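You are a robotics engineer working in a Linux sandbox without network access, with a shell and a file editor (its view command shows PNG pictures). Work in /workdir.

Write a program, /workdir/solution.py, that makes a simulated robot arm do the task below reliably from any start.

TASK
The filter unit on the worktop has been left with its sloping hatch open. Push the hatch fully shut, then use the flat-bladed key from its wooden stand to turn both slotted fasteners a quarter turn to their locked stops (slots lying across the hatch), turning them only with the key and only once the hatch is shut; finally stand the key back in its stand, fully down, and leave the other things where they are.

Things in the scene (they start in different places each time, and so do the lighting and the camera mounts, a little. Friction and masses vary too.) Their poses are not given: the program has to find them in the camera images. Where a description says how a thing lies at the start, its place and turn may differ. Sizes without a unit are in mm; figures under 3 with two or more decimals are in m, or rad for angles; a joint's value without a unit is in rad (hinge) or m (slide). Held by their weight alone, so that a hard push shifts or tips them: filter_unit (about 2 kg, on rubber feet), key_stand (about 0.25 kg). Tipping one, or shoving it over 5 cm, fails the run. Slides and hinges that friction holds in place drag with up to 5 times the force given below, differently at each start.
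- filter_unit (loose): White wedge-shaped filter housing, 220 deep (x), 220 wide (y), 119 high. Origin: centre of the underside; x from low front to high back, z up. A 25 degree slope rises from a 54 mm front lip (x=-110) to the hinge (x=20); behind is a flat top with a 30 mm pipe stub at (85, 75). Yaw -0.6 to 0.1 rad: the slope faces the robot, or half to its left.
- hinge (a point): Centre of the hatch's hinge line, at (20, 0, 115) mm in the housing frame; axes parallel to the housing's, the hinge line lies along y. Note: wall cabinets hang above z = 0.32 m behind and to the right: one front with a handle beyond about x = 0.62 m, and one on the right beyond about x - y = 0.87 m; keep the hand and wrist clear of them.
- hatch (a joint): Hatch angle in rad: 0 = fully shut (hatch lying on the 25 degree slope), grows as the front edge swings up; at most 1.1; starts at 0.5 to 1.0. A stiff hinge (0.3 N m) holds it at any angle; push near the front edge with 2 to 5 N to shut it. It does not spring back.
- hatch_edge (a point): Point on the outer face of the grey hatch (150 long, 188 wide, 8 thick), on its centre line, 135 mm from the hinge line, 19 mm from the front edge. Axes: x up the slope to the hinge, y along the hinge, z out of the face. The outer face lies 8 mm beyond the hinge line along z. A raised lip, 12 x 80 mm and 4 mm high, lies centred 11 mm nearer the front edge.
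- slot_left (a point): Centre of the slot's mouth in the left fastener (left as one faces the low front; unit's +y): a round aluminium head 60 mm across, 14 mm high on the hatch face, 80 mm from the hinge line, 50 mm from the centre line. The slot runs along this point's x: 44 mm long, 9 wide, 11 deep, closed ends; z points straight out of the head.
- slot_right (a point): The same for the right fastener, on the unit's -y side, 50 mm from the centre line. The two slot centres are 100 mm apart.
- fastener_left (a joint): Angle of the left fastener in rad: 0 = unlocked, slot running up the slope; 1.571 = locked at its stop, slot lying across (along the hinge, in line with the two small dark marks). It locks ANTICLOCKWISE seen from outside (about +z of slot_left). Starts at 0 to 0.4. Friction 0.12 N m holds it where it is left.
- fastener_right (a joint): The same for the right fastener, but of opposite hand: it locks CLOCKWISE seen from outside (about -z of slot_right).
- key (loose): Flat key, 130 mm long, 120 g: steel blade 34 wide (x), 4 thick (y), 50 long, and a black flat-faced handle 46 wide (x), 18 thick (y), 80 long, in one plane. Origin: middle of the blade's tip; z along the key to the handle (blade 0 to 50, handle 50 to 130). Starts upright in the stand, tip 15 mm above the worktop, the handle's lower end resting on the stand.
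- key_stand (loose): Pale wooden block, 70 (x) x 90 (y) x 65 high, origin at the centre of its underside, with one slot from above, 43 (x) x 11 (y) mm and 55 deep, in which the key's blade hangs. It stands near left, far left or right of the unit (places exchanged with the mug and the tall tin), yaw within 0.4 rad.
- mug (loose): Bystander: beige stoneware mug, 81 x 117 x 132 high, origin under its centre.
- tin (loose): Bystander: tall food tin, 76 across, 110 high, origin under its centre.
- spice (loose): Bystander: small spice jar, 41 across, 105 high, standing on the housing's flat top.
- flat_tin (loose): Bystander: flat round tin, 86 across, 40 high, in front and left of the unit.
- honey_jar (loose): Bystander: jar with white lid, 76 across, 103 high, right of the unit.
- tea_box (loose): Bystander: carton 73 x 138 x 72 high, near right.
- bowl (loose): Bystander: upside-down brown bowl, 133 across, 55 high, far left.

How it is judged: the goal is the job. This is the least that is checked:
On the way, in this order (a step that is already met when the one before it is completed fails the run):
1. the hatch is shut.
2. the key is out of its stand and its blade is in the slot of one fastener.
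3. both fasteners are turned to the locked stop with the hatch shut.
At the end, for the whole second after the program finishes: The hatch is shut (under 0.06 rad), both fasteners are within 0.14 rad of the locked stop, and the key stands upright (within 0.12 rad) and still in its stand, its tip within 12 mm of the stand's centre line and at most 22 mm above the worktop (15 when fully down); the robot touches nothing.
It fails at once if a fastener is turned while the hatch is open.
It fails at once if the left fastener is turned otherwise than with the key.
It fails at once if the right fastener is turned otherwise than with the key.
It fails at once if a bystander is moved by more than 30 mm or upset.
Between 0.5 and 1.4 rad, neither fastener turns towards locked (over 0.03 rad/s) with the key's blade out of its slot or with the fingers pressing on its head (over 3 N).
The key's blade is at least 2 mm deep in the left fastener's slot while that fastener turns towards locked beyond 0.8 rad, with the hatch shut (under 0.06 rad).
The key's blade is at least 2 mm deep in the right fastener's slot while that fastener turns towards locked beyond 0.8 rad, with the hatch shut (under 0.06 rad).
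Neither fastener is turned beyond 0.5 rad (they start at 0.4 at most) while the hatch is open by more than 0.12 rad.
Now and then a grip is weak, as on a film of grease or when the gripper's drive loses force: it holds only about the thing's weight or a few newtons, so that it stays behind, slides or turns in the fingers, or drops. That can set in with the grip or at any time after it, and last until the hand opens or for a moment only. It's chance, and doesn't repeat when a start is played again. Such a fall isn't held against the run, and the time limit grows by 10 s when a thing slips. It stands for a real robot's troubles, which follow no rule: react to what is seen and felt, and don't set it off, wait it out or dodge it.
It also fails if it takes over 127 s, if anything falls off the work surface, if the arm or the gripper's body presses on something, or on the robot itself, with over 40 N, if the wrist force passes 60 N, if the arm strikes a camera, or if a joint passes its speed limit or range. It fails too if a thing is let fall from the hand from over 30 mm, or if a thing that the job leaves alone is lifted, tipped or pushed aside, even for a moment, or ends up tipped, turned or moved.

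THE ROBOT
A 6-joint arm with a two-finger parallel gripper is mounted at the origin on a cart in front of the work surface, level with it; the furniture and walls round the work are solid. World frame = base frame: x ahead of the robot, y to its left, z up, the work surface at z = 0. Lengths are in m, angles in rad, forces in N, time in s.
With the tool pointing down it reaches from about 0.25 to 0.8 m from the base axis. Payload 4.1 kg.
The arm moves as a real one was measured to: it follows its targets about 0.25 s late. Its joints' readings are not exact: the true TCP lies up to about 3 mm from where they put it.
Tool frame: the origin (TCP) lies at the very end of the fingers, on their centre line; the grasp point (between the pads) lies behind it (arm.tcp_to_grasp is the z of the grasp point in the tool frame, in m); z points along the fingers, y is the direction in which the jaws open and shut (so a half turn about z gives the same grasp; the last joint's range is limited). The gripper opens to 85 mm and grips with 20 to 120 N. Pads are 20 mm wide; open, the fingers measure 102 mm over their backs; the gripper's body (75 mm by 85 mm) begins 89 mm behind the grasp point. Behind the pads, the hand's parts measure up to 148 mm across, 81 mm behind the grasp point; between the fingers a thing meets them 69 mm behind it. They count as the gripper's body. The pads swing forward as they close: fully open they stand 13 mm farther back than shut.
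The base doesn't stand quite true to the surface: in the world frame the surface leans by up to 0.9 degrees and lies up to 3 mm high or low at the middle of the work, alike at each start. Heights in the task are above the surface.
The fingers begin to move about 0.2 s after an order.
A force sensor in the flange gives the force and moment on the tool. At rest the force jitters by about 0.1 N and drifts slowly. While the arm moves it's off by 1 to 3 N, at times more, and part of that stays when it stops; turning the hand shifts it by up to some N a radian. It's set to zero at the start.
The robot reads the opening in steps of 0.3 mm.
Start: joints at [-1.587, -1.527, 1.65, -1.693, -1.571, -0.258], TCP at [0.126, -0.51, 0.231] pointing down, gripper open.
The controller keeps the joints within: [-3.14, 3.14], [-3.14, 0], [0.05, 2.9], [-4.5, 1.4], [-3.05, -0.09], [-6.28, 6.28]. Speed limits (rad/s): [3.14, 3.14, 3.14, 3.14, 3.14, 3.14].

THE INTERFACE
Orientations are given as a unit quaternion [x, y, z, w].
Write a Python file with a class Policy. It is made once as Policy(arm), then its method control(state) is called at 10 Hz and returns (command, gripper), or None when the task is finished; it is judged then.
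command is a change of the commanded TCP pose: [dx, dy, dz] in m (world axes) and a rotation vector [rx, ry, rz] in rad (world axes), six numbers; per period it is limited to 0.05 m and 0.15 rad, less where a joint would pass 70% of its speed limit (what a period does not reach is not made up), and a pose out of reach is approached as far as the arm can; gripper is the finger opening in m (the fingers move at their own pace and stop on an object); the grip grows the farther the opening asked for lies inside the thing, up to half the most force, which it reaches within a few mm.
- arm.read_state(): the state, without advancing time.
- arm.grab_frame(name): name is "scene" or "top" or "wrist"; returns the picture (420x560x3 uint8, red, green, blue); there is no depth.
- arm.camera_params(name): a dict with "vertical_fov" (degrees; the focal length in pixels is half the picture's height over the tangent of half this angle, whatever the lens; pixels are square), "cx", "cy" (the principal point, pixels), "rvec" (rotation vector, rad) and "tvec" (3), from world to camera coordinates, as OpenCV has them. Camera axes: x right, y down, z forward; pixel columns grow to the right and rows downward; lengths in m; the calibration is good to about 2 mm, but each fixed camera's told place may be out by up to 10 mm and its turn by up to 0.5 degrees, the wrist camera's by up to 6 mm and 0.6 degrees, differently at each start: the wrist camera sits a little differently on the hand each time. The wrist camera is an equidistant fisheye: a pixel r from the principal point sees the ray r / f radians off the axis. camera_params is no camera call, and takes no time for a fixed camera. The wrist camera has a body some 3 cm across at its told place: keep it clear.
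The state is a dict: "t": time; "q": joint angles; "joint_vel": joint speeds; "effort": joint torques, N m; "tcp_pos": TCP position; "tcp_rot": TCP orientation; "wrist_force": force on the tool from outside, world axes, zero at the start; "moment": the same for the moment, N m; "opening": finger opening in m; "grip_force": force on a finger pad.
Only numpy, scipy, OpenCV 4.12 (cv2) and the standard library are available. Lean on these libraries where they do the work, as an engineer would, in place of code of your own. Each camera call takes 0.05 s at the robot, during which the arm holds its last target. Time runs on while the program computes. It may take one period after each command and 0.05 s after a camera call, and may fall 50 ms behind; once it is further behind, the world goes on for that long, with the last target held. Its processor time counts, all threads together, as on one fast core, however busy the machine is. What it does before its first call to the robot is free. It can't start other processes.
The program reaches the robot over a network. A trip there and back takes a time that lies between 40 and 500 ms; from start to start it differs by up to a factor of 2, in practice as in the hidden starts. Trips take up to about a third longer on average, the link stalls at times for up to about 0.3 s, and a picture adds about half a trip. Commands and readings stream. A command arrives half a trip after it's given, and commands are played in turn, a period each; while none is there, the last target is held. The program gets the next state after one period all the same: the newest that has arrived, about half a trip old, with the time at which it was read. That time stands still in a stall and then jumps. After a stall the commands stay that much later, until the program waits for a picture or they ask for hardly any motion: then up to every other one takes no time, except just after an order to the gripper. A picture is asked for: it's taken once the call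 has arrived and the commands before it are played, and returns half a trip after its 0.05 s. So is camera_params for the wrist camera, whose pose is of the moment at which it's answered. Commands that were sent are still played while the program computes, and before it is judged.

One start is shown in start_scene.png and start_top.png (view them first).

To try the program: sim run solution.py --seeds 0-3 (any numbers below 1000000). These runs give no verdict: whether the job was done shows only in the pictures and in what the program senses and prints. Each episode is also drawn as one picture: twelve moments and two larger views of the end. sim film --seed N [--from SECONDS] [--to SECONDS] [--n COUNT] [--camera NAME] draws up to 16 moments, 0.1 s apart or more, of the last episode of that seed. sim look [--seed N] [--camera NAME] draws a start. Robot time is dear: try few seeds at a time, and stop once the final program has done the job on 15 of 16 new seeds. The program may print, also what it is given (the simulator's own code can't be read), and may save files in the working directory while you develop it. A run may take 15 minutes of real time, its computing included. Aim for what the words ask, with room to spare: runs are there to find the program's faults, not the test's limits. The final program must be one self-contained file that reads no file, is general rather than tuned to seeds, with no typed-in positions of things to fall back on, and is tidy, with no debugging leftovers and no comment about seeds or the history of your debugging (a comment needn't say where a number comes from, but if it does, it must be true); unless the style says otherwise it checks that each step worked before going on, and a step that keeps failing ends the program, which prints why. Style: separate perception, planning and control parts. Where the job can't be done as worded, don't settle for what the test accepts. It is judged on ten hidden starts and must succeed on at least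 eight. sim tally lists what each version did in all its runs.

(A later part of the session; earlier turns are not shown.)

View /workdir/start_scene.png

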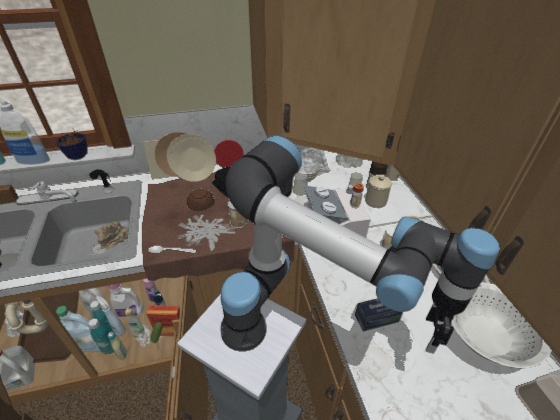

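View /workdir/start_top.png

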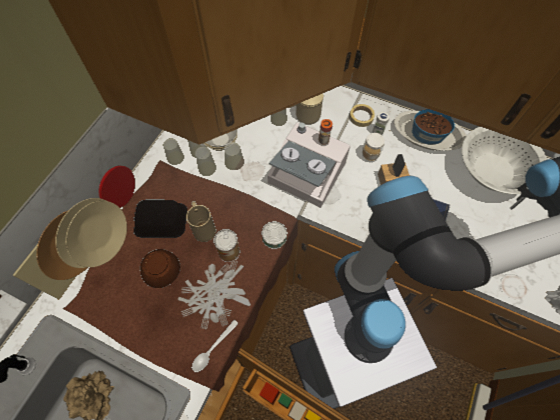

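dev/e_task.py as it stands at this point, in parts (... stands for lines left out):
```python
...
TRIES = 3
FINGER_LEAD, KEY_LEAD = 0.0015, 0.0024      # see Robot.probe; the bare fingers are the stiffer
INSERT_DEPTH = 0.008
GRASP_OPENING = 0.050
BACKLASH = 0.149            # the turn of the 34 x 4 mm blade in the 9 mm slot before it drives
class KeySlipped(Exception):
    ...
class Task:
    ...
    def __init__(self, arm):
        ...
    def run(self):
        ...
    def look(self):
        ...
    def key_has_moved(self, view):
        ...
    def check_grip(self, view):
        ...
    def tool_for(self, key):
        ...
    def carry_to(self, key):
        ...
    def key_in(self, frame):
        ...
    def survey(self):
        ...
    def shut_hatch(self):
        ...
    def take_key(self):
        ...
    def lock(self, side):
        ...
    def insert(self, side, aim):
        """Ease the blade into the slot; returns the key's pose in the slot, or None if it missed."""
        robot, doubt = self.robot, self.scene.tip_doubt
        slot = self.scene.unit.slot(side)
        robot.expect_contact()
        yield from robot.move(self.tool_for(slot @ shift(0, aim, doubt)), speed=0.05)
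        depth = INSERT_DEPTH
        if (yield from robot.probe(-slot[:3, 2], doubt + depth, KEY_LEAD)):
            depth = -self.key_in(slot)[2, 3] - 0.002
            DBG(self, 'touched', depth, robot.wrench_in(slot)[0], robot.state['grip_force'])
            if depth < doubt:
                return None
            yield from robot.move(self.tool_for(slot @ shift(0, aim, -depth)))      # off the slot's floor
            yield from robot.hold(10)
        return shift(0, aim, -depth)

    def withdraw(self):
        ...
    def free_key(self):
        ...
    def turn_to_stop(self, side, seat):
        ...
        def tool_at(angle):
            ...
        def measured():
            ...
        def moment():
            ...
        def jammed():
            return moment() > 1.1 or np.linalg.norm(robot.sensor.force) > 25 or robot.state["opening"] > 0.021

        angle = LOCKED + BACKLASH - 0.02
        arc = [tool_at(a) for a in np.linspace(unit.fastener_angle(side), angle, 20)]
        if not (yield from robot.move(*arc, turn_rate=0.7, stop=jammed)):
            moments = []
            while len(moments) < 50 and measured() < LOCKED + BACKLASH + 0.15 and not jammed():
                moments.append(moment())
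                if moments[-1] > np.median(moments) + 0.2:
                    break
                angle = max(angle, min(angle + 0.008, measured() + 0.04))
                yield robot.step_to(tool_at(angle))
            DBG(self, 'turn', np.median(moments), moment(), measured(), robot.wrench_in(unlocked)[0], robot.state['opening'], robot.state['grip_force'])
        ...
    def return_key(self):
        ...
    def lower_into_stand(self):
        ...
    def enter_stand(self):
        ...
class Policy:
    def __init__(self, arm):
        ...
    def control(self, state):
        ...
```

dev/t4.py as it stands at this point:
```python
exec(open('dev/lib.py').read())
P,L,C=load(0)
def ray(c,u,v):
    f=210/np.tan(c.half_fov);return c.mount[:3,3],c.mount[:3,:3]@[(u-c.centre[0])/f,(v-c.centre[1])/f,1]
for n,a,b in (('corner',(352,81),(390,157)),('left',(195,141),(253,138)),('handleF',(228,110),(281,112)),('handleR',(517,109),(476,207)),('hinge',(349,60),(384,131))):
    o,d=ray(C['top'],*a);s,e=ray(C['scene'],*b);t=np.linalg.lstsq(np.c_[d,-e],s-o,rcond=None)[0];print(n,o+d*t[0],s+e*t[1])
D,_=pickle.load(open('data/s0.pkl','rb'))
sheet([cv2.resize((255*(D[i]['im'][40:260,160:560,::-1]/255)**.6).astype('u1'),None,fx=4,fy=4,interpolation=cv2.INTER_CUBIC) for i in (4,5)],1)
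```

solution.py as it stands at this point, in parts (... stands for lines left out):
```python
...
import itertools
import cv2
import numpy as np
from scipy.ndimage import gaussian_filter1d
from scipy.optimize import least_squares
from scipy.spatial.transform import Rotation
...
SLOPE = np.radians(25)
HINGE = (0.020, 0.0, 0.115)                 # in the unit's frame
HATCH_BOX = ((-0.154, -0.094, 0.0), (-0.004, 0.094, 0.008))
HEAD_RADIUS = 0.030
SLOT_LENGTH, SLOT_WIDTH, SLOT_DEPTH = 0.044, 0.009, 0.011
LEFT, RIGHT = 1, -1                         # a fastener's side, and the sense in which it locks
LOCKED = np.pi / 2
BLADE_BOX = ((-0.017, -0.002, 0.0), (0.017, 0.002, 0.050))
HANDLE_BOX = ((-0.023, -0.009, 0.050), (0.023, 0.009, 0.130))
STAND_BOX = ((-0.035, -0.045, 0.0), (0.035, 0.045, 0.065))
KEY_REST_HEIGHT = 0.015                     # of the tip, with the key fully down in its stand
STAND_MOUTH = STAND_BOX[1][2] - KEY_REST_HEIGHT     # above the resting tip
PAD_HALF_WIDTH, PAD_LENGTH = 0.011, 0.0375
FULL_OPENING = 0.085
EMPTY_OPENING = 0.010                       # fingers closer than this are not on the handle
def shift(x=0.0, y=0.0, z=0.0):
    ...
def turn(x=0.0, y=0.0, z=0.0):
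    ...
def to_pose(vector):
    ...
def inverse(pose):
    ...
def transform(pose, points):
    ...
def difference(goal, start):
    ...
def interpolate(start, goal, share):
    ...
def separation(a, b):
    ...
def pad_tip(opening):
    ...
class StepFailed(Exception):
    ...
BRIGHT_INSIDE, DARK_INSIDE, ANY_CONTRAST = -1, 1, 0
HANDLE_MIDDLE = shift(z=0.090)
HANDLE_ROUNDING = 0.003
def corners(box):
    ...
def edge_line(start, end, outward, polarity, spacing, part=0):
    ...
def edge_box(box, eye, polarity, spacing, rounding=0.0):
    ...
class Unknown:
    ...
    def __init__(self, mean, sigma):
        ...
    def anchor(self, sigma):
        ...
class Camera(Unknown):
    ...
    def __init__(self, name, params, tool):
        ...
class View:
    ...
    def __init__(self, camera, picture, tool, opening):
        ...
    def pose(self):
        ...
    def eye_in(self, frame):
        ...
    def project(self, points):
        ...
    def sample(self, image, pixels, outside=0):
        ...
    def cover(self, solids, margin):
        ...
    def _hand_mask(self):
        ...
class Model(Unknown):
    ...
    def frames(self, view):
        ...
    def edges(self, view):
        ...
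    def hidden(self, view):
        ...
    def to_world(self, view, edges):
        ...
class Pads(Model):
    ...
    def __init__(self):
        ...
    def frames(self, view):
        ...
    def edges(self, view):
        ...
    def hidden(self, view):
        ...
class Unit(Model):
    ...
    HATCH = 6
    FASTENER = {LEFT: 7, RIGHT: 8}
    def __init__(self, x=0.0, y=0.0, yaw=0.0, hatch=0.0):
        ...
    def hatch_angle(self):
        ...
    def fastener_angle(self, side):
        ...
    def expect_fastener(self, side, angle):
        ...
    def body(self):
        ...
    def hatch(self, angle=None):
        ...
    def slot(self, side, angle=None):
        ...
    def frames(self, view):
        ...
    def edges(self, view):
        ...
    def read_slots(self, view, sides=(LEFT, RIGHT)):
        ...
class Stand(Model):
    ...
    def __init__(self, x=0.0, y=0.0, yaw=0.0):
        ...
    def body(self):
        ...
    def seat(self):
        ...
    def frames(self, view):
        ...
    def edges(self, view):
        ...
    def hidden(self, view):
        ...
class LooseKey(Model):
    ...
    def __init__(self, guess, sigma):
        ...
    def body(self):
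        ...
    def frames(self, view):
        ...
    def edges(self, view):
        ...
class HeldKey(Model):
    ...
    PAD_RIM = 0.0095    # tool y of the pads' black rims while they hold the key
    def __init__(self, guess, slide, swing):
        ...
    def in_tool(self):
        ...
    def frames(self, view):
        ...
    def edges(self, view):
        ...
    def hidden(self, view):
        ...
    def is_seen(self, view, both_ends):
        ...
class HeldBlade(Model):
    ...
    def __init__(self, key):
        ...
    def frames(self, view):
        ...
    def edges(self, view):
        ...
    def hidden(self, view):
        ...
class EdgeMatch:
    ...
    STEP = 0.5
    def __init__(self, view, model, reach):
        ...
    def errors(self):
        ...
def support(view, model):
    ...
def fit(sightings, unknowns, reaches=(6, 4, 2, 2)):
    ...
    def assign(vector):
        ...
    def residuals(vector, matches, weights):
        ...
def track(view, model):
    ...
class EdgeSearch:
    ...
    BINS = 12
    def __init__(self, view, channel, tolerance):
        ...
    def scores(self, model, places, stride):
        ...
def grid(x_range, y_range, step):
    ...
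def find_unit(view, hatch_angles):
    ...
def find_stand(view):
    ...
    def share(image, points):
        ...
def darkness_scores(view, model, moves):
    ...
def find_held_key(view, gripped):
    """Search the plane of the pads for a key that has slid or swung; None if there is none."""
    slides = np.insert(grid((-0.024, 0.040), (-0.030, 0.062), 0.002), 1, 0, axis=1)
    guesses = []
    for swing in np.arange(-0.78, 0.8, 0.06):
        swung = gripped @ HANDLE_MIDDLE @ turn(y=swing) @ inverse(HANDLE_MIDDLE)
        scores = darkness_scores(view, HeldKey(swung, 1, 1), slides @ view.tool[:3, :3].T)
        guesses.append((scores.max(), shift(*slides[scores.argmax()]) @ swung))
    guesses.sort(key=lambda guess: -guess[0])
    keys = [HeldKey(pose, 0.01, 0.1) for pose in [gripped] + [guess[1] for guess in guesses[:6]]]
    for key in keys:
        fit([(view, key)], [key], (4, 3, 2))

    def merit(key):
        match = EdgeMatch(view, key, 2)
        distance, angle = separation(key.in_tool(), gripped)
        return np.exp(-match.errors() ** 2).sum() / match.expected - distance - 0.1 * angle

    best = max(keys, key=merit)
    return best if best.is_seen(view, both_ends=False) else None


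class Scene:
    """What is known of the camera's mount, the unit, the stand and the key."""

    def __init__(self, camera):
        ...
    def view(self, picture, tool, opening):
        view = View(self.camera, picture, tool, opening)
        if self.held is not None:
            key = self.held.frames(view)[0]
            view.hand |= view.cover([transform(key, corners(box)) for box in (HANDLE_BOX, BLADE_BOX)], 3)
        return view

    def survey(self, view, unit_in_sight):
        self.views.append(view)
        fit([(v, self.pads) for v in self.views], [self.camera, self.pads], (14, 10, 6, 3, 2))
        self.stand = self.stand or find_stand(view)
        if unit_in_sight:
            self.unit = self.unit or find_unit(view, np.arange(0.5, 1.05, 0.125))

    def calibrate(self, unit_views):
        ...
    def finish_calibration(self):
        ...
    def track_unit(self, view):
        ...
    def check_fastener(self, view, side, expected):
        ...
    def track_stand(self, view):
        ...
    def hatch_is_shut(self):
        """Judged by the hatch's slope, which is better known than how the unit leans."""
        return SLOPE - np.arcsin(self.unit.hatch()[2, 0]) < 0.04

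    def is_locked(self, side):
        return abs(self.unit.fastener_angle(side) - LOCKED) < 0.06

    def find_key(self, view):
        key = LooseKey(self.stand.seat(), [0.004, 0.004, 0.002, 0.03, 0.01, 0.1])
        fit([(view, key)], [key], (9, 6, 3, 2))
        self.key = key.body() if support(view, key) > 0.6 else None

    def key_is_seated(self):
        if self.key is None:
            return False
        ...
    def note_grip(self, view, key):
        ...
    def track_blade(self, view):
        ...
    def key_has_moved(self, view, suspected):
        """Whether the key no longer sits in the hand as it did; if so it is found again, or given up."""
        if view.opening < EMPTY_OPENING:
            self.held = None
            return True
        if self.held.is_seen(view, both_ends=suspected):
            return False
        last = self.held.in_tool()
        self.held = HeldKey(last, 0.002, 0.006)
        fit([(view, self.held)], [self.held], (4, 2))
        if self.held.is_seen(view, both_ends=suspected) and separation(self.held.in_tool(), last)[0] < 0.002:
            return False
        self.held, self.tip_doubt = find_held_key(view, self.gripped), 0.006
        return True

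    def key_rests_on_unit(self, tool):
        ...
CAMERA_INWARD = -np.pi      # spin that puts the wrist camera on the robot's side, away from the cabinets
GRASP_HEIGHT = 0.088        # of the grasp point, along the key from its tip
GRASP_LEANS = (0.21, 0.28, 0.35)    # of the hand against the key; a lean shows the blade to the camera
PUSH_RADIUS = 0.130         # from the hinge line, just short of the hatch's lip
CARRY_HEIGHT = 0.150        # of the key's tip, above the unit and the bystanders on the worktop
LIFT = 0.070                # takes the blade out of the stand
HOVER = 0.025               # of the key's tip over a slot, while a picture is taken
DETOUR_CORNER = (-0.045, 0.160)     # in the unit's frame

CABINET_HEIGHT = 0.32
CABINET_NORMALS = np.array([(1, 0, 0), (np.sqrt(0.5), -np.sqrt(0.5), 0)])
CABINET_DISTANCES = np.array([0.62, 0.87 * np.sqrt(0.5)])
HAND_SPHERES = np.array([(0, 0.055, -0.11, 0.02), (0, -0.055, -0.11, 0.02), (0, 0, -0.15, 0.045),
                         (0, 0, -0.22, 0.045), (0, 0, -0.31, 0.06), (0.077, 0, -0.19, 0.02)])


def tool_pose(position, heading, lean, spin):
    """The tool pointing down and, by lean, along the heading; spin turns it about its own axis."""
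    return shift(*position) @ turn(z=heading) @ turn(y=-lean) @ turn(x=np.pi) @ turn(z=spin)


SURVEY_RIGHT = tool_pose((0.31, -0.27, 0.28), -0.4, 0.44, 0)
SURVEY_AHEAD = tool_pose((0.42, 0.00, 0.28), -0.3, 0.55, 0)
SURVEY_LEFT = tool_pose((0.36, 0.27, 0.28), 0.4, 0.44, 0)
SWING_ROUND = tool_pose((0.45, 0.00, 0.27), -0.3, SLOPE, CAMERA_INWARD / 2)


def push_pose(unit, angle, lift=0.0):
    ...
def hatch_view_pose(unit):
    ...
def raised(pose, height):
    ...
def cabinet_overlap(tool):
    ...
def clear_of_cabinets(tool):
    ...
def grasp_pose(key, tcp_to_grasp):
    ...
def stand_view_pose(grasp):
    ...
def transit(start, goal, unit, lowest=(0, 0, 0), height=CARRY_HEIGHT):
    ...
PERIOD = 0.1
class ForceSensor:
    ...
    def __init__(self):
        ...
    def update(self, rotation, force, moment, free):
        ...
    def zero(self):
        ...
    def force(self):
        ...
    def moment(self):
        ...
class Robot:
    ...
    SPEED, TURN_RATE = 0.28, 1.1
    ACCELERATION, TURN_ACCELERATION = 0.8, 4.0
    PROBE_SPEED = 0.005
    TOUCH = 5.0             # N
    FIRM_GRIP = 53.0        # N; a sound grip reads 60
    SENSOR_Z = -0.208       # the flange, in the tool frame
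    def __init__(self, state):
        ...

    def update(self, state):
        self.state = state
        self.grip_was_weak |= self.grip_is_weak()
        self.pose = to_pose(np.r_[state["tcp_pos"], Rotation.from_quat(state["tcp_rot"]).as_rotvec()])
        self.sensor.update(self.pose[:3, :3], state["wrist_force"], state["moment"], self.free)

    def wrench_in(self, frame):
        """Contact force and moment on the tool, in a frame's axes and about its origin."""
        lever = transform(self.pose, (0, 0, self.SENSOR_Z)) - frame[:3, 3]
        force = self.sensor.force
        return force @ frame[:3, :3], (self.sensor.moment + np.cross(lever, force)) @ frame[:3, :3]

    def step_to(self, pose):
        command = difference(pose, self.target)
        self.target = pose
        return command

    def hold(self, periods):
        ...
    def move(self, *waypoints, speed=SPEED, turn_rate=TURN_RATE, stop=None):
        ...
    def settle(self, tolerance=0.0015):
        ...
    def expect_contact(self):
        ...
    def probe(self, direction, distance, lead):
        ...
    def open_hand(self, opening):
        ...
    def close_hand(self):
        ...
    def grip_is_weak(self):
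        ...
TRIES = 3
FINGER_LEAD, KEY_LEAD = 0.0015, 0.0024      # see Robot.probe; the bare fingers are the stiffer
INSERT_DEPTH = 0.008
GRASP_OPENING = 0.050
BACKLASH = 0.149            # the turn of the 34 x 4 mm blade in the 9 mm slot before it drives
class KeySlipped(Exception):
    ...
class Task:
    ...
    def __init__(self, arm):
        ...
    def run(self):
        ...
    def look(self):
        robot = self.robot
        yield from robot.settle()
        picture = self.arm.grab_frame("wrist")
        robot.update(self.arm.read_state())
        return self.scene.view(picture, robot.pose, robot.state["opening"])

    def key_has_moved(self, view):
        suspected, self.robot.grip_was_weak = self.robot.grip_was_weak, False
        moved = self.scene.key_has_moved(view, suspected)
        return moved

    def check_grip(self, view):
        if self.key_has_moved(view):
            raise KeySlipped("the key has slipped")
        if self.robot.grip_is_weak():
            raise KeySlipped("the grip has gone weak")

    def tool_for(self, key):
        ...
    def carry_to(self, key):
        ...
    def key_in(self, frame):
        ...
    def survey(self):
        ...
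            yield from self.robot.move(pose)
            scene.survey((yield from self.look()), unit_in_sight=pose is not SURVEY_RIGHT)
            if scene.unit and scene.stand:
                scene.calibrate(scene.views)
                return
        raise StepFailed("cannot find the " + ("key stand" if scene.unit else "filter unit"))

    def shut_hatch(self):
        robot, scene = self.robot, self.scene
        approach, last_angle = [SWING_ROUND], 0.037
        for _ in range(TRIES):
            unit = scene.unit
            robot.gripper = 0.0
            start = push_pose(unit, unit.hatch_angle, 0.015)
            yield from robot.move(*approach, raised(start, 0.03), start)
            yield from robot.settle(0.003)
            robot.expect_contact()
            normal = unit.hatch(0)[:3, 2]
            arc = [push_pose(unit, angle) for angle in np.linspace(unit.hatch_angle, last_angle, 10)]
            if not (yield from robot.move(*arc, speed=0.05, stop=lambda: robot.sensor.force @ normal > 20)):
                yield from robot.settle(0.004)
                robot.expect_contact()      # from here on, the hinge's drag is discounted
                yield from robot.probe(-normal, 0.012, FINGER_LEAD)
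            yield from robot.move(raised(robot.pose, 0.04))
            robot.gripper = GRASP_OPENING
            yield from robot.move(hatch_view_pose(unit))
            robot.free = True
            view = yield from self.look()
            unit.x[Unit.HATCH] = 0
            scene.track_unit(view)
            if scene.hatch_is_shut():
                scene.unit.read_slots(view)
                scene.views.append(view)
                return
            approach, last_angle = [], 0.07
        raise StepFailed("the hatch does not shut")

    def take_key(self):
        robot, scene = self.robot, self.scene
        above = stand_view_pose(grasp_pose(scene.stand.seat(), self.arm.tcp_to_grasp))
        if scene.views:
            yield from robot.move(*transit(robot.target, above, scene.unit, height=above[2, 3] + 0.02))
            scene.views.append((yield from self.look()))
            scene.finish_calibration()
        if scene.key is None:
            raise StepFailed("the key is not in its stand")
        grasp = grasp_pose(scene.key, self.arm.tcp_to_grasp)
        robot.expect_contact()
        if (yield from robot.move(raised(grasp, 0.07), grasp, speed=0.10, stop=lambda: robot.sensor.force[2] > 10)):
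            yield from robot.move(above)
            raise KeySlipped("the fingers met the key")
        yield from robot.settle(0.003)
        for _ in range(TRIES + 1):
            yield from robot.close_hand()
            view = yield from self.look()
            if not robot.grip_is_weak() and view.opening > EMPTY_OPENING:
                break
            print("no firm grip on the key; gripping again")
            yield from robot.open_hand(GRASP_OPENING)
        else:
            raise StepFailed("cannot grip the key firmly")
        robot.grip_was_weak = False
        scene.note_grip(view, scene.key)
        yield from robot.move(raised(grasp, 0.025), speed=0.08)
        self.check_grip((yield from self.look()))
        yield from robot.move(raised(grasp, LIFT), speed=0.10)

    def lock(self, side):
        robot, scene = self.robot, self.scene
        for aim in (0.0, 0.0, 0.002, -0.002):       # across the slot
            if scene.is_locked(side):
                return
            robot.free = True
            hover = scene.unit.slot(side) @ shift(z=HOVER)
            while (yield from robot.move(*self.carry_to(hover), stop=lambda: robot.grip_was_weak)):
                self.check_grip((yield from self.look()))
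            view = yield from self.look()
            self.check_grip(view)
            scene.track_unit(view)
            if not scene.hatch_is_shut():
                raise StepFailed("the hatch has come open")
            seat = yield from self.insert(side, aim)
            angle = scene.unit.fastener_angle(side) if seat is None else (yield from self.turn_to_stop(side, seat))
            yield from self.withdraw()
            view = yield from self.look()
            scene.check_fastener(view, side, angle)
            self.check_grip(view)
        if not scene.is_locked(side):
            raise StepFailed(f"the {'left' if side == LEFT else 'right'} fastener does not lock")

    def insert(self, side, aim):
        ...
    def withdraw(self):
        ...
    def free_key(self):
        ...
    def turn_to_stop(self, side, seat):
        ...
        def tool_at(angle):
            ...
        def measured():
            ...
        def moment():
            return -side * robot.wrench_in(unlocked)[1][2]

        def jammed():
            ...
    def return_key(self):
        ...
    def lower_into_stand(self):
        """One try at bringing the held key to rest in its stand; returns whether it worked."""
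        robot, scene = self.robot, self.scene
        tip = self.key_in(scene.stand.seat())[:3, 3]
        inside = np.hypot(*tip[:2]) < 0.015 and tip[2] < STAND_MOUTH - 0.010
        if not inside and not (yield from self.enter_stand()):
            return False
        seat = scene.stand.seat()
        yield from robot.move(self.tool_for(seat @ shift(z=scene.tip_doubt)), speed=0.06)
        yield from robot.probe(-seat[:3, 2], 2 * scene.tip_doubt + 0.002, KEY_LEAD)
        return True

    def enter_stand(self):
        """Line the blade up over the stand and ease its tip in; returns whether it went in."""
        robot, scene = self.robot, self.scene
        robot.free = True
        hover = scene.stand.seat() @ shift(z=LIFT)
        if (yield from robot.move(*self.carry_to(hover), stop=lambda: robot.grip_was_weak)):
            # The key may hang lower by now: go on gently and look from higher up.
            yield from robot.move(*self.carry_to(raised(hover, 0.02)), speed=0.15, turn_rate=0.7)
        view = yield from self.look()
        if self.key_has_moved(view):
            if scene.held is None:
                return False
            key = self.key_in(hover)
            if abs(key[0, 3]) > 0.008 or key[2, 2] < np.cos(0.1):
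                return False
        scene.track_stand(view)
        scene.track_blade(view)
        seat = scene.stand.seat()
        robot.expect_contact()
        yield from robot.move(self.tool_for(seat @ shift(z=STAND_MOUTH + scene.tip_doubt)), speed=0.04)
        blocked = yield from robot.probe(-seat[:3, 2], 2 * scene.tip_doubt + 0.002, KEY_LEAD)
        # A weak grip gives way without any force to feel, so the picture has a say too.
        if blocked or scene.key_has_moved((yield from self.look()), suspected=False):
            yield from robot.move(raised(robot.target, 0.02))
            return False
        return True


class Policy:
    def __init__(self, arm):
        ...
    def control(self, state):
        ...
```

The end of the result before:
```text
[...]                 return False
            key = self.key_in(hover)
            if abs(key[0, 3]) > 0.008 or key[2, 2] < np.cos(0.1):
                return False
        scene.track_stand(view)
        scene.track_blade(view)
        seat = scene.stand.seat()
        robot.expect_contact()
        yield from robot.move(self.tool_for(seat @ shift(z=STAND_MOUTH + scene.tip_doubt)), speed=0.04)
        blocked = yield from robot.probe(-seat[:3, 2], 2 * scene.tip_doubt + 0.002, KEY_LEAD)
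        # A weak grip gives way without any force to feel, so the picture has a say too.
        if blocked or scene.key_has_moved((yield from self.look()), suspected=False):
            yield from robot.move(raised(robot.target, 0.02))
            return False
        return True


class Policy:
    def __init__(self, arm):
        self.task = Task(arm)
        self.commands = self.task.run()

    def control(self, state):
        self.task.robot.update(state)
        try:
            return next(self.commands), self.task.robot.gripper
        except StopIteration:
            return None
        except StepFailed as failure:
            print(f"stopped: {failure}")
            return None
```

```bash
cd /workdir; python3 - <<'E'
exec(open('dev/ed.py').read())
f=F('b_perc')
f.sub("for a key that has slid or swung; None if there is none.","for a key that has slid or swung from where it was gripped.")
f.sub("""    best = max(keys, key=merit)
    return best if best.is_seen(view, both_ends=False) else None
""","    return max(keys, key=merit)\n")
f.sub("if so it is found again, or given up.","if so, held is brought up to date.")
f.sub("unit_in_sight):\n",'unit_in_sight):\n        """Calibrate the camera roughly on the pads, and search for what has not been found yet."""\n')
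f.sub("    def find_key(self, view):\n",'    def find_key(self, view):\n        """Look for the key in its stand."""\n')
f=F('c_plan')
f.sub("HAND_SPHERES =","# Finger links, gripper body, wrist and camera: centre in the tool frame, and radius.\nHAND_SPHERES =")
f.sub("SURVEY_RIGHT =","# Places to look from, above everything on the worktop; SWING_ROUND sets which way the hand spins.\nSURVEY_RIGHT =")
f=F('d_ctrl')
f.between("    def wrench_in","    def step_to",'''    def moment_about(self, frame):
        """Contact moment on the tool about a frame's z axis."""
        lever = transform(self.pose, (0, 0, self.SENSOR_Z)) - frame[:3, 3]
        return (self.sensor.moment + np.cross(lever, self.sensor.force)) @ frame[:3, 2]

''')
f=F('e_task')
f.sub("robot.wrench_in(unlocked)[1][2]","robot.moment_about(unlocked)")
f.sub("robot.wrench_in(unlocked)[0]","robot.sensor.force");f.sub("robot.wrench_in(slot)[0]","robot.sensor.force")
f.between("        moved = self.scene","    def check_grip","        return self.scene.key_has_moved(view, suspected)\n\n")
f.sub("    def key_has_moved(self, view):\n",'    def key_has_moved(self, view):\n        """Judged more strictly if the grip has felt weak since the last check."""\n')
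f.sub("[SWING_ROUND], 0.037","[SWING_ROUND], 0.045")
f.sub("    def shut_hatch(self):\n",'    def shut_hatch(self):\n        """Follow the hatch\'s arc with the shut fingers, then creep on until it is felt to seat."""\n')
f.sub("    def take_key(self):\n",'    def take_key(self):\n        """Grip the key and lift it out of its stand, checking that it comes along."""\n')
f.sub("        if scene.views:\n","        if scene.views:     # on later grips the hand is here already, and has just seen the key\n")
f.sub("    def lock(self, side):\n",'    def lock(self, side):\n        """Insert the key and turn it, until the slot is seen to lie at its stop."""\n')
f.sub("        tip = self.key_in(scene.stand.seat())[:3, 3]\n","        tip = (inverse(scene.stand.seat()) @ robot.target @ scene.held.in_tool())[:3, 3]\n")
f.sub("""        seat = scene.stand.seat()
        yield from robot.move(self.tool_for(seat @ shift(z=scene.tip_doubt))""","""        seat = scene.stand.seat()
        robot.expect_contact()
        yield from robot.move(self.tool_for(seat @ shift(z=scene.tip_doubt))""")
f.sub('"the key is not in its stand"','"the key is neither in the hand nor in its stand"')
E
cat dev/[a-d]_*.py dev/e_task.py | grep -v 'DBG(' > solution.py; python3 -c "import solution"; wc -l solution.py; grep -n -i -e seed -e DBG -e 'open(' solution.py; sim run solution.py --seeds 5000-5015 | tee /tmp/final.txt | grep -v -e printed -e drawn | sed 's/(forces.*limit)//'
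```

```text
1288 solution.py
seed 5000: ran (79.88 s, 1.23 s of it while the program computed)
  peaks : {'wrist_N': 24.82, 'joint_speed': 0.53}
    done: hatch shut, both fasteners locked, key in its stand
seed 5001: ran (66.65 s, 1.32 s of it while the program computed)
  peaks : {'wrist_N': 30.36, 'joint_speed': 0.53}
    done: hatch shut, both fasteners locked, key in its stand
seed 5002: ran (69.17 s, 1.3 s of it while the program computed)
  peaks : {'wrist_N': 28.3, 'joint_speed': 0.52}
    done: hatch shut, both fasteners locked, key in its stand
seed 5003: ran (10.13 s, 1.07 s of it while the program computed)
  peaks : {'wrist_N': 0.87, 'joint_speed': 0.35}
    stopped: cannot find the key stand
seed 5004: ran (77.38 s, 1.45 s of it while the program computed)
  peaks : {'wrist_N': 28.24, 'joint_speed': 0.38}
    done: hatch shut, both fasteners locked, key in its stand
seed 5005: ran (71.73 s, 1.4 s of it while the program computed)
  peaks : {'wrist_N': 37.49, 'joint_speed': 0.37}
    done: hatch shut, both fasteners locked, key in its stand
seed 5006: ran (68.93 s, 1.21 s of it while the program computed)
  peaks : {'wrist_N': 27.81, 'joint_speed': 0.51}
    done: hatch shut, both fasteners locked, key in its stand
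seed 5007: ran (89.88 s, 1.54 s of it while the program computed)
  peaks : {'wrist_N': 22.6, 'joint_speed': 0.54}
    the key has slipped; taking a new grip
    done: hatch shut, both fasteners locked, key in its stand
seed 5008: ran (76.07 s, 1.24 s of it while the program computed)
  peaks : {'wrist_N': 34.88, 'joint_speed': 0.55}
    done: hatch shut, both fasteners locked, key in its stand
seed 5009: ran (97.38 s, 1.56 s of it while the program computed)
  peaks : {'wrist_N': 31.35, 'joint_speed': 0.5}
    the key has slipped; taking a new grip
    done: hatch shut, both fasteners locked, key in its stand
seed 5010: ran (69.48 s, 1.21 s of it while the program computed)
  peaks : {'wrist_N': 19.01, 'joint_speed': 0.55}
    no firm grip on the key; gripping again
    done: hatch shut, both fasteners locked, key in its stand
seed 5011: ran (77.79 s, 1.26 s of it while the program computed)
  peaks : {'wrist_N': 34.52, 'joint_speed': 0.51}
    done: hatch shut, both fasteners locked, key in its stand
seed 5012: ran (66.84 s, 1.32 s of it while the program computed)
  peaks : {'wrist_N': 26.1, 'joint_speed': 0.54}
    done: hatch shut, both fasteners locked, key in its stand
seed 5013: ran (96.79 s, 1.22 s of it while the program computed)
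  peaks : {'wrist_N': 26.94, 'joint_speed': 0.58}
    the grip has gone weak; taking a new grip
    done: hatch shut, both fasteners locked, key in its stand
seed 5014: ran (67.81 s, 1.27 s of it while the program computed)
  peaks : {'wrist_N': 26.63, 'joint_speed': 0.47}
    done: hatch shut, both fasteners locked, key in its stand
seed 5015: ran (72.83 s, 1.27 s of it while the program computed)
  peaks : {'wrist_N': 26.22, 'joint_speed': 0.44}
    done: hatch shut, both fasteners locked, key in its stand
16 run
```

```bash
cd /workdir; cp solution.py dev/solution_15of16.py; p=$(sim film --seed 5003 --from 3.2 --to 6 --n 2 --camera wrist | cut -d' ' -f2); cp $p /tmp/b.png; python3 -c "
import re
exec(open('dev/lib.py').read())
fs=re.findall(r'picture: (\S+)',open('/tmp/final.txt').read())
sheet([cv2.putText(cv2.resize(cv2.imread(f)[765:935,850:1100],None,fx=2,fy=2,interpolation=cv2.INTER_CUBIC),f[-8:-4],(5,25),0,.8,(0,0,255),2) for f in fs],4)"
```

View /tmp/a.png

View /tmp/b.png

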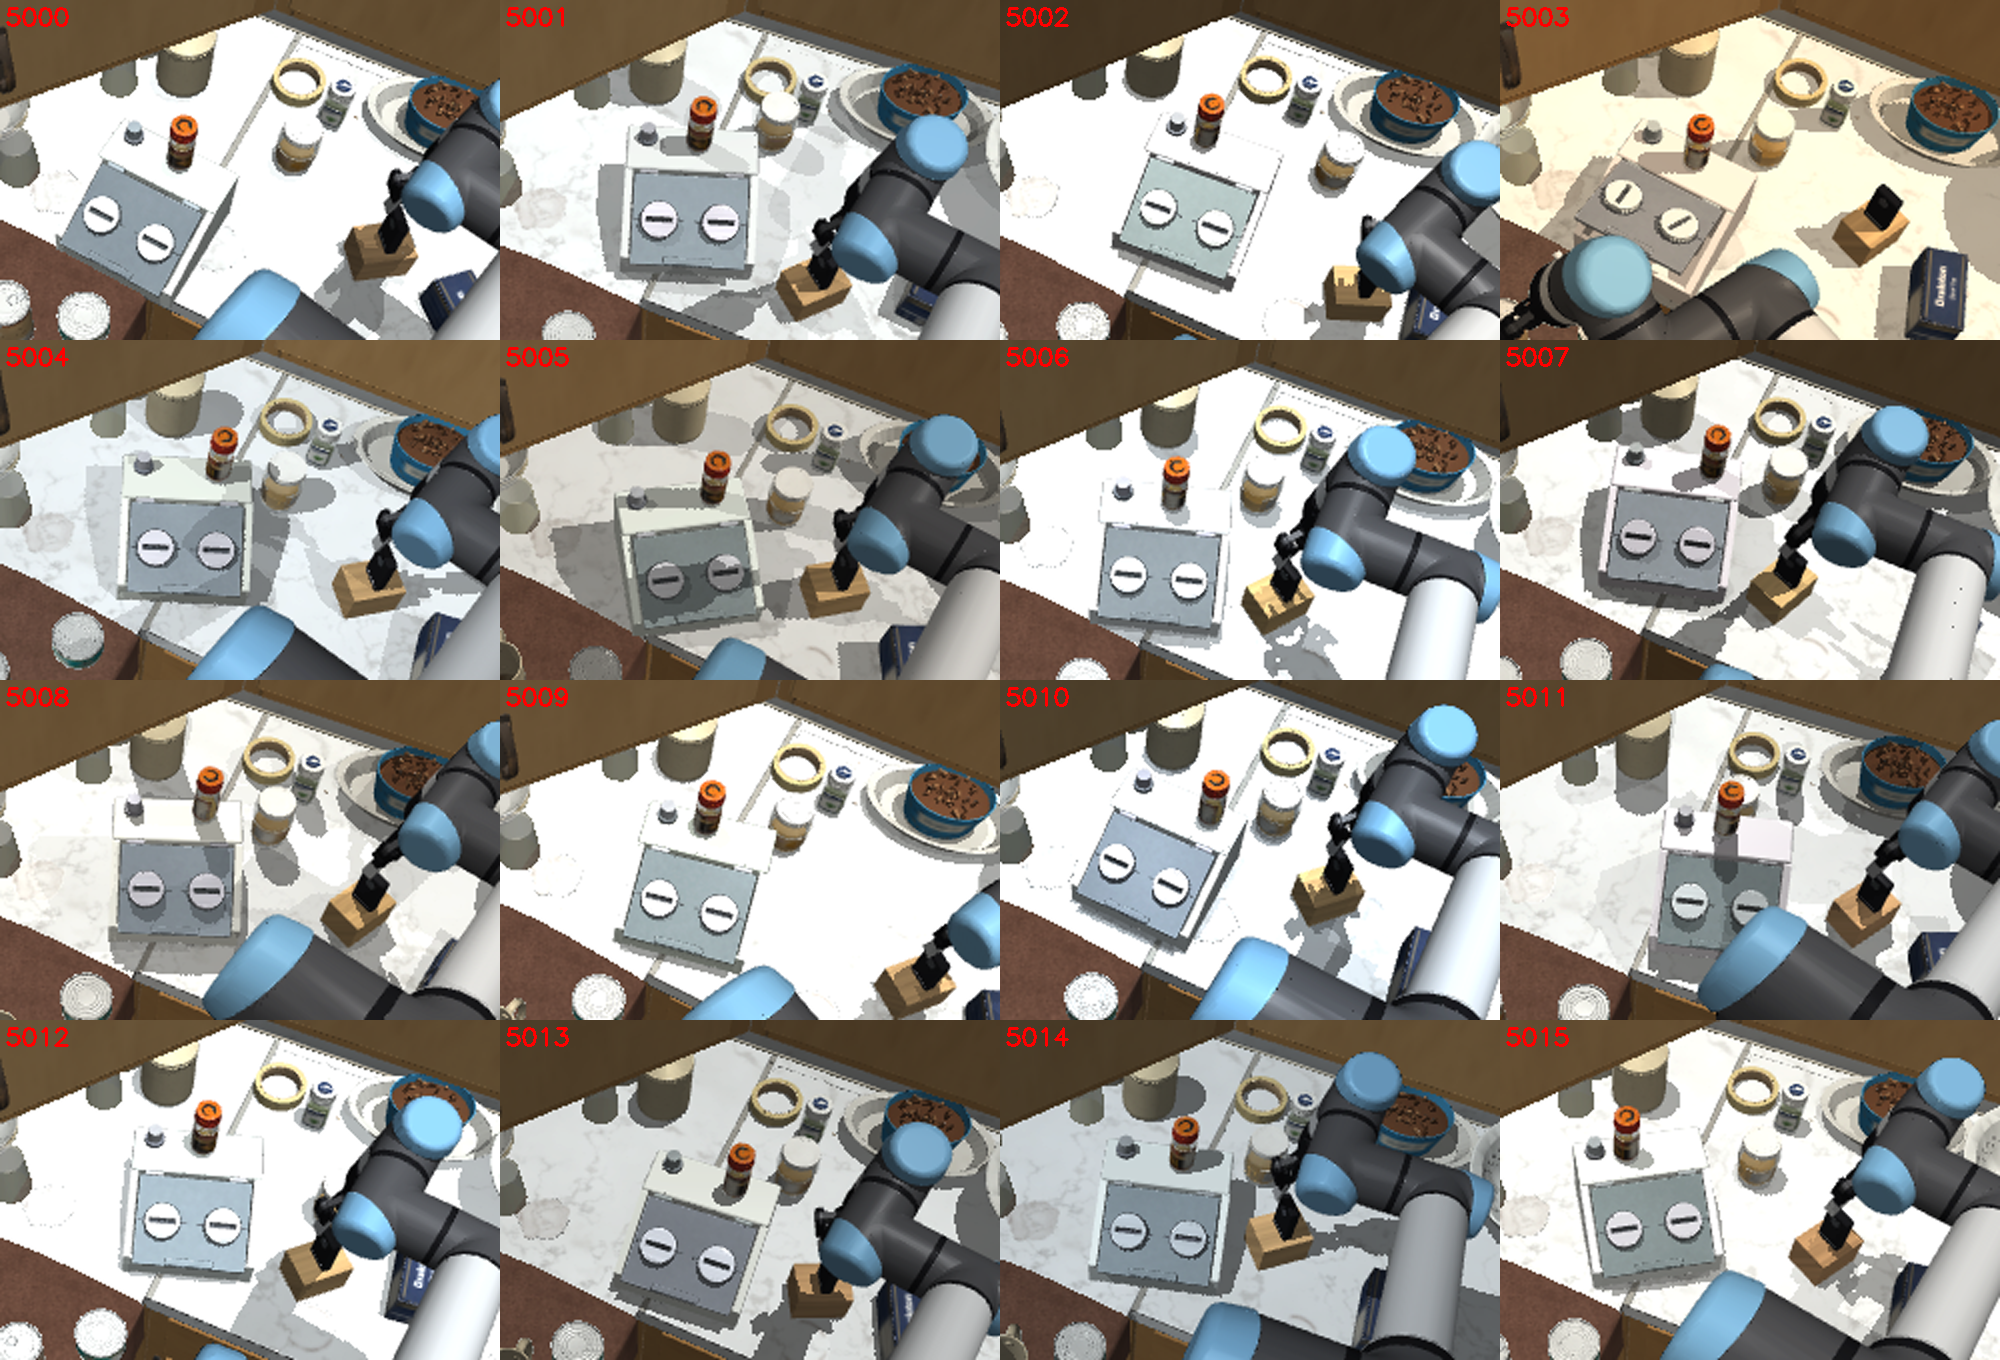

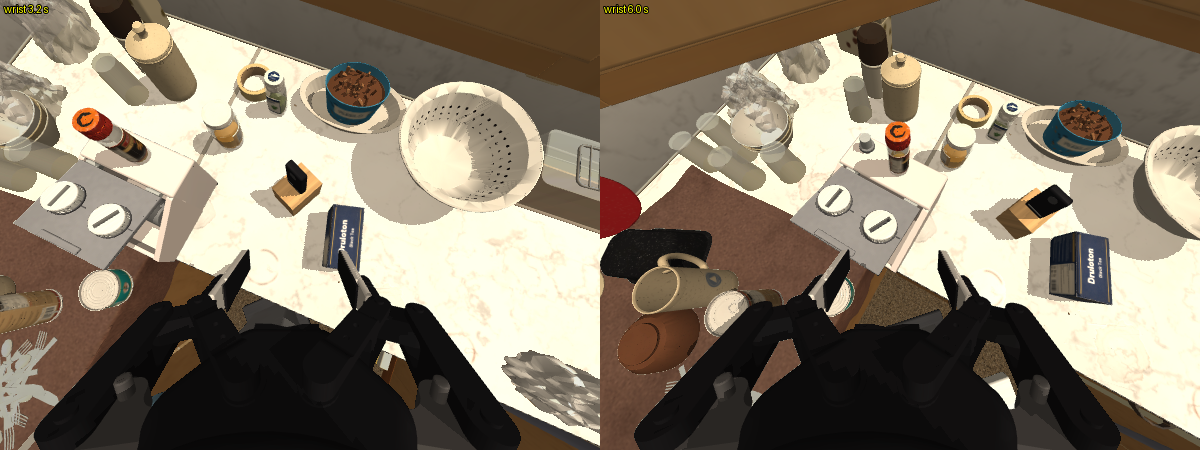

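```bash
cd /workdir; w=$(sim look --seed 5003 --camera wrist | cut -d' ' -f2); python3 -c "
exec(open('dev/lib.py').read())
def white(im):
    g=im.mean(2);c=np.median(im[g>np.percentile(g,70)],0);return c/c.max()
tint=white(cv2.imread('$w')[...,::-1].astype(float));print('tint',tint)
for s in (20,21,23,25,26):
    P,L,C=load(s);p=P[0];o=[]
    warm=p['im']/white(p['im'])*tint
    for im in (p['im'],warm):
        sc=Scene(C['wrist']);sc.survey(sc.view(im.clip(0,255).astype('u1'),T(p['st']),p['st']['opening']),False);o.append(sc.stand and round(support(sc.views[0],sc.stand),2))
    print(s,o)
"; a=$(sim film --seed 5007 --from 25 --to 70 --n 16 --camera wrist | cut -d' ' -f2); b=$(sim film --seed 5009 --from 25 --to 70 --n 16 --camera wrist | cut -d' ' -f2); python3 -c "
import cv2,numpy as np
o=[]
for f in ('$a','$b'):
  i=cv2.imread(f);h,w=i.shape[0]//4,i.shape[1]//4
  t=[cv2.resize(i[r*h+int(.38*h):r*h+int(.78*h),c*w+int(.4*w):c*w+int(.6*w)],(250,380),interpolation=cv2.INTER_CUBIC) for r in range(4) for c in range(4)]
  o+=[np.hstack(t[:8]),np.hstack(t[8:])]
cv2.imwrite('/tmp/a.png',(255*(np.vstack(o)/255)**.7).astype('u1'))"; sim tally | tail -8; cmp solution.py dev/solution_15of16.py && echo unchanged
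```

View /tmp/a.png

```text
tint [0.995 1.    0.947]
20 [np.float64(0.88), np.float64(0.95)]
21 [np.float64(1.0), np.float64(0.95)]
23 [np.float64(1.0), np.float64(1.0)]
25 [np.float64(1.0), np.float64(1.0)]
26 [np.float64(1.0), np.float64(1.0)]
version 6, dev/logged.py: 8 runs, on seeds 5-12; peak wrist force 46 N, highest fall 0 mm, largest shift of a thing to be left alone 1 mm
version 7, dev/logged.py: 4 runs, on seeds 7-8,34-35; peak wrist force 34 N, highest fall 0 mm, largest shift of a thing to be left alone 1 mm
version 8, dev/logged.py: 1 runs, on seeds 13; peak wrist force 29 N, highest fall 0 mm, largest shift of a thing to be left alone 0 mm
version 9, dev/logged.py: 1 runs, on seeds 14; peak wrist force 21 N, highest fall 1055 mm, largest shift of a thing to be left alone 0 mm
version 10, dev/logged.py: 1 runs, on seeds 15; peak wrist force 25 N, highest fall 0 mm, largest shift of a thing to be left alone 0 mm
version 11, dev/logged.py: 1 runs, on seeds 16; peak wrist force 2 N, highest fall 0 mm, largest shift of a thing to be left alone 0 mm
version 12, dev/logged.py: 8 runs, on seeds 20-27; peak wrist force 36 N, highest fall 0 mm, largest shift of a thing to be left alone 0 mm
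version 13, solution.py as it stands: 16 runs, on seeds 5000-5015; peak wrist force 38 N, highest fall 0 mm, largest shift of a thing to be left alone 0 mm
unchanged
```

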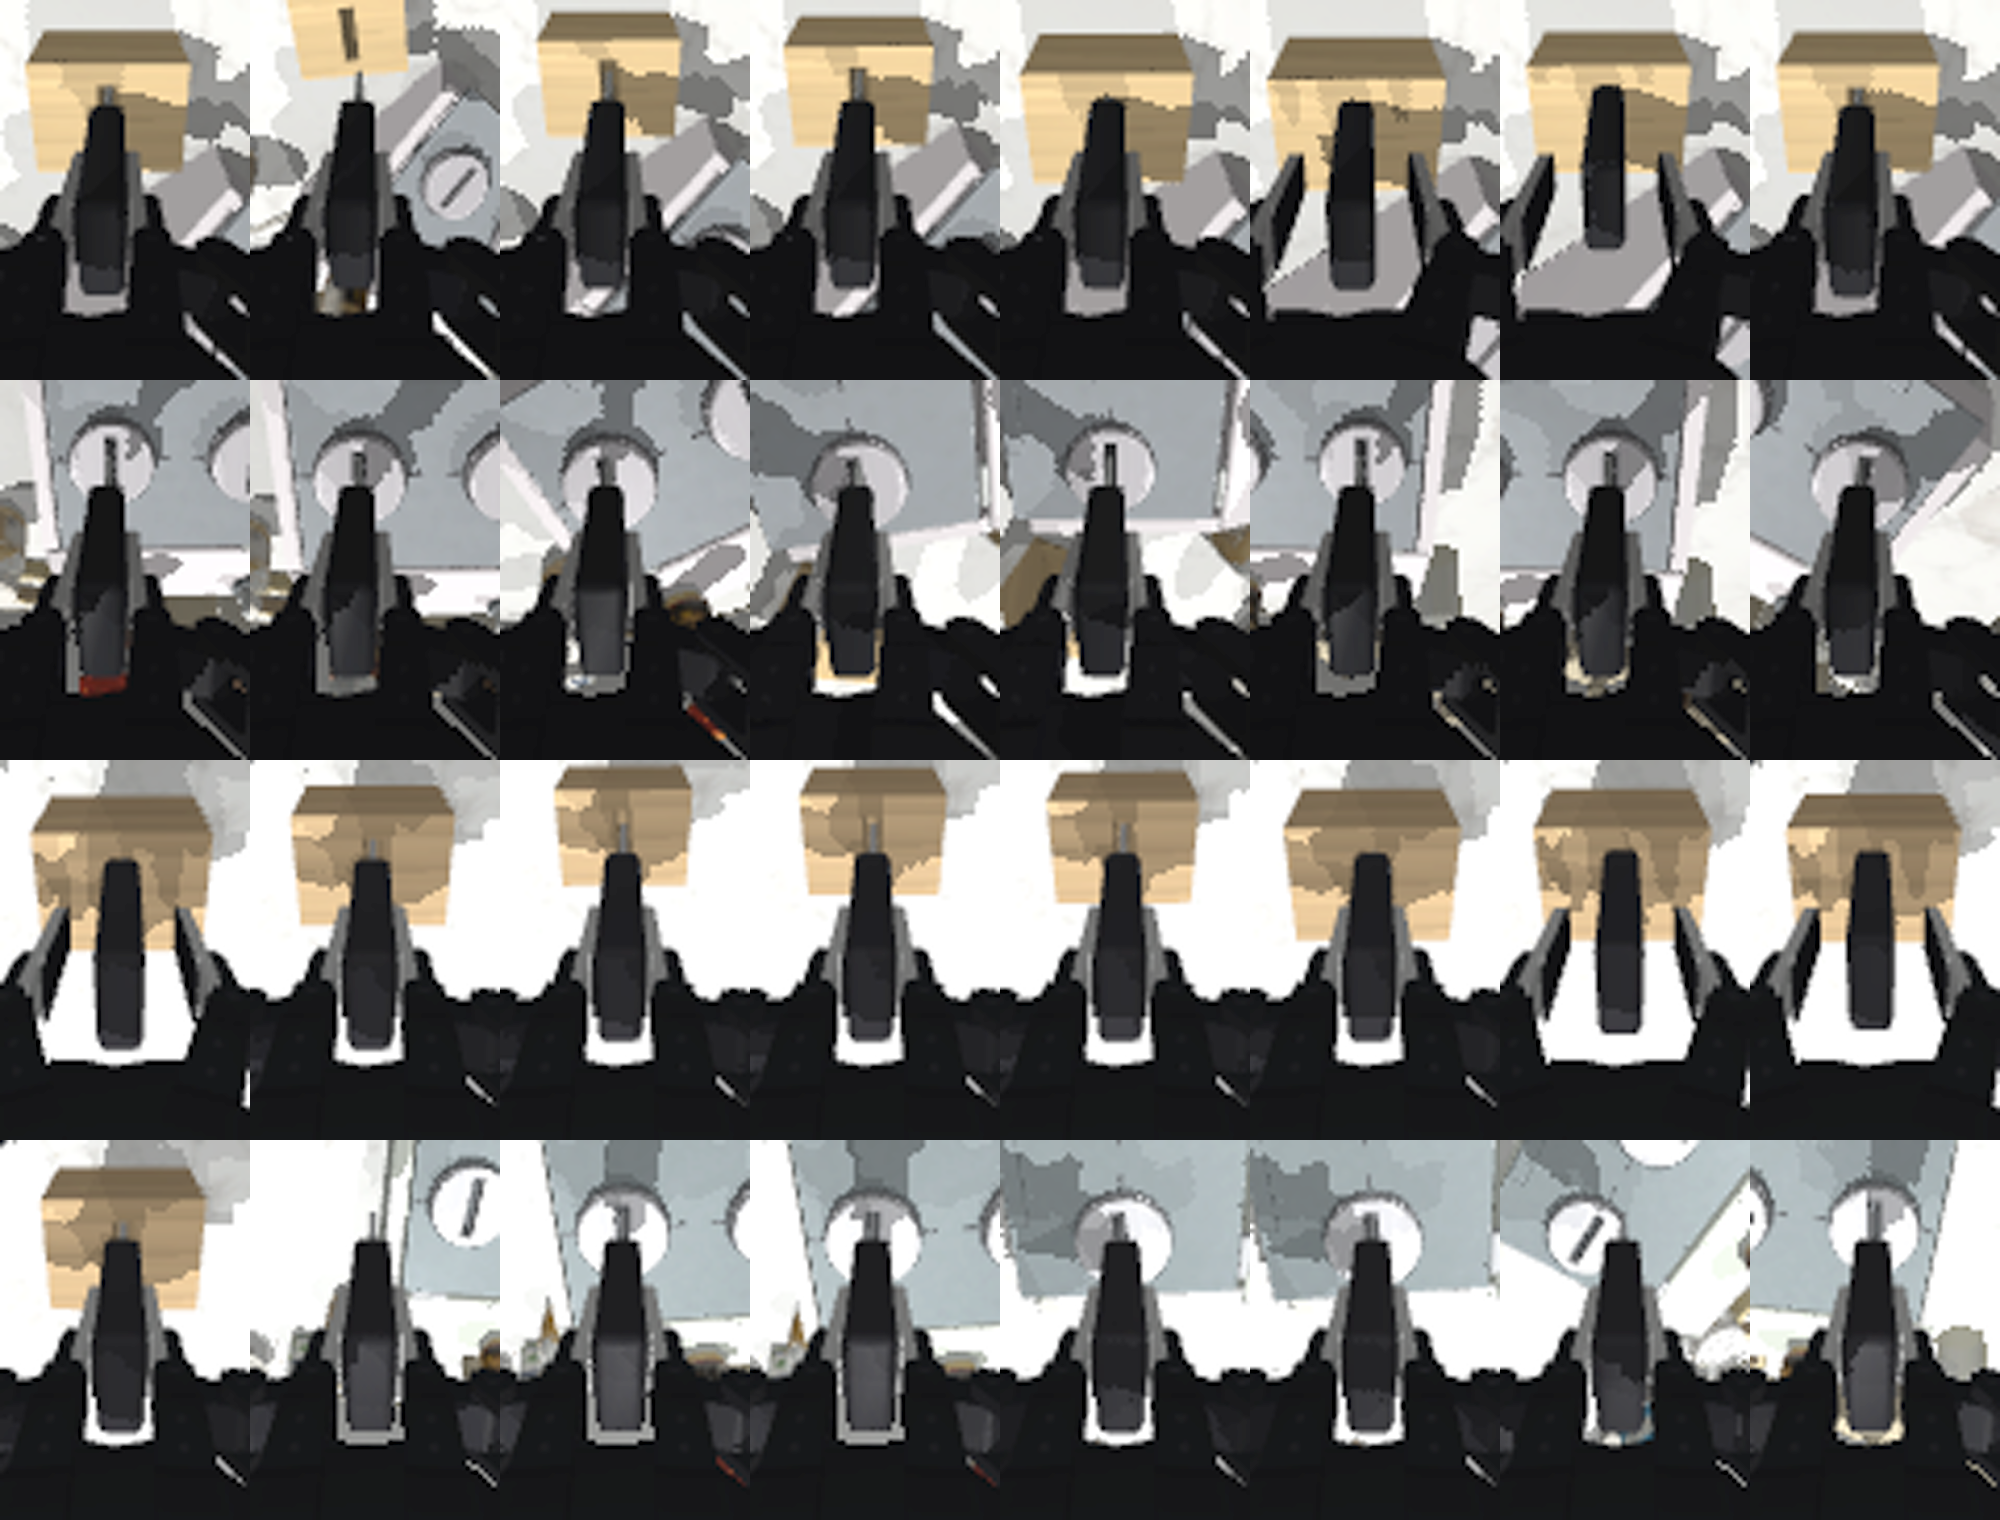

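```bash
cd /workdir; python3 -c "
exec(open('dev/lib.py').read())
def white(im):
    g=im.mean(2);c=np.median(im[g>np.percentile(g,70)],0);return c/c.max()
c=cv2.imread('/tmp/b.png')[170:200,370:400,::-1].reshape(-1,3).mean(0);tint=c/c.max();print('tint of shaded worktop',tint)
for s in (20,21,23,25,26):
    P,L,C=load(s);p=P[0];o=[]
    for k in (1,1.5):
        im=p['im']/white(p['im'])*tint**k
        sc=Scene(C['wrist']);sc.survey(sc.view(im.clip(0,255).astype('u1'),T(p['st']),p['st']['opening']),False);o.append(sc.stand and round(support(sc.views[0],sc.stand),2))
    print(s,o)
"; rm -rf __pycache__
```

```text
tint of shaded worktop [1.    0.927 0.816]
20 [np.float64(0.88), np.float64(0.98)]
21 [np.float64(0.69), np.float64(0.6)]
23 [np.float64(1.0), np.float64(1.0)]
25 [np.float64(1.0), np.float64(0.86)]
26 [np.float64(0.61), np.float64(0.61)]
```

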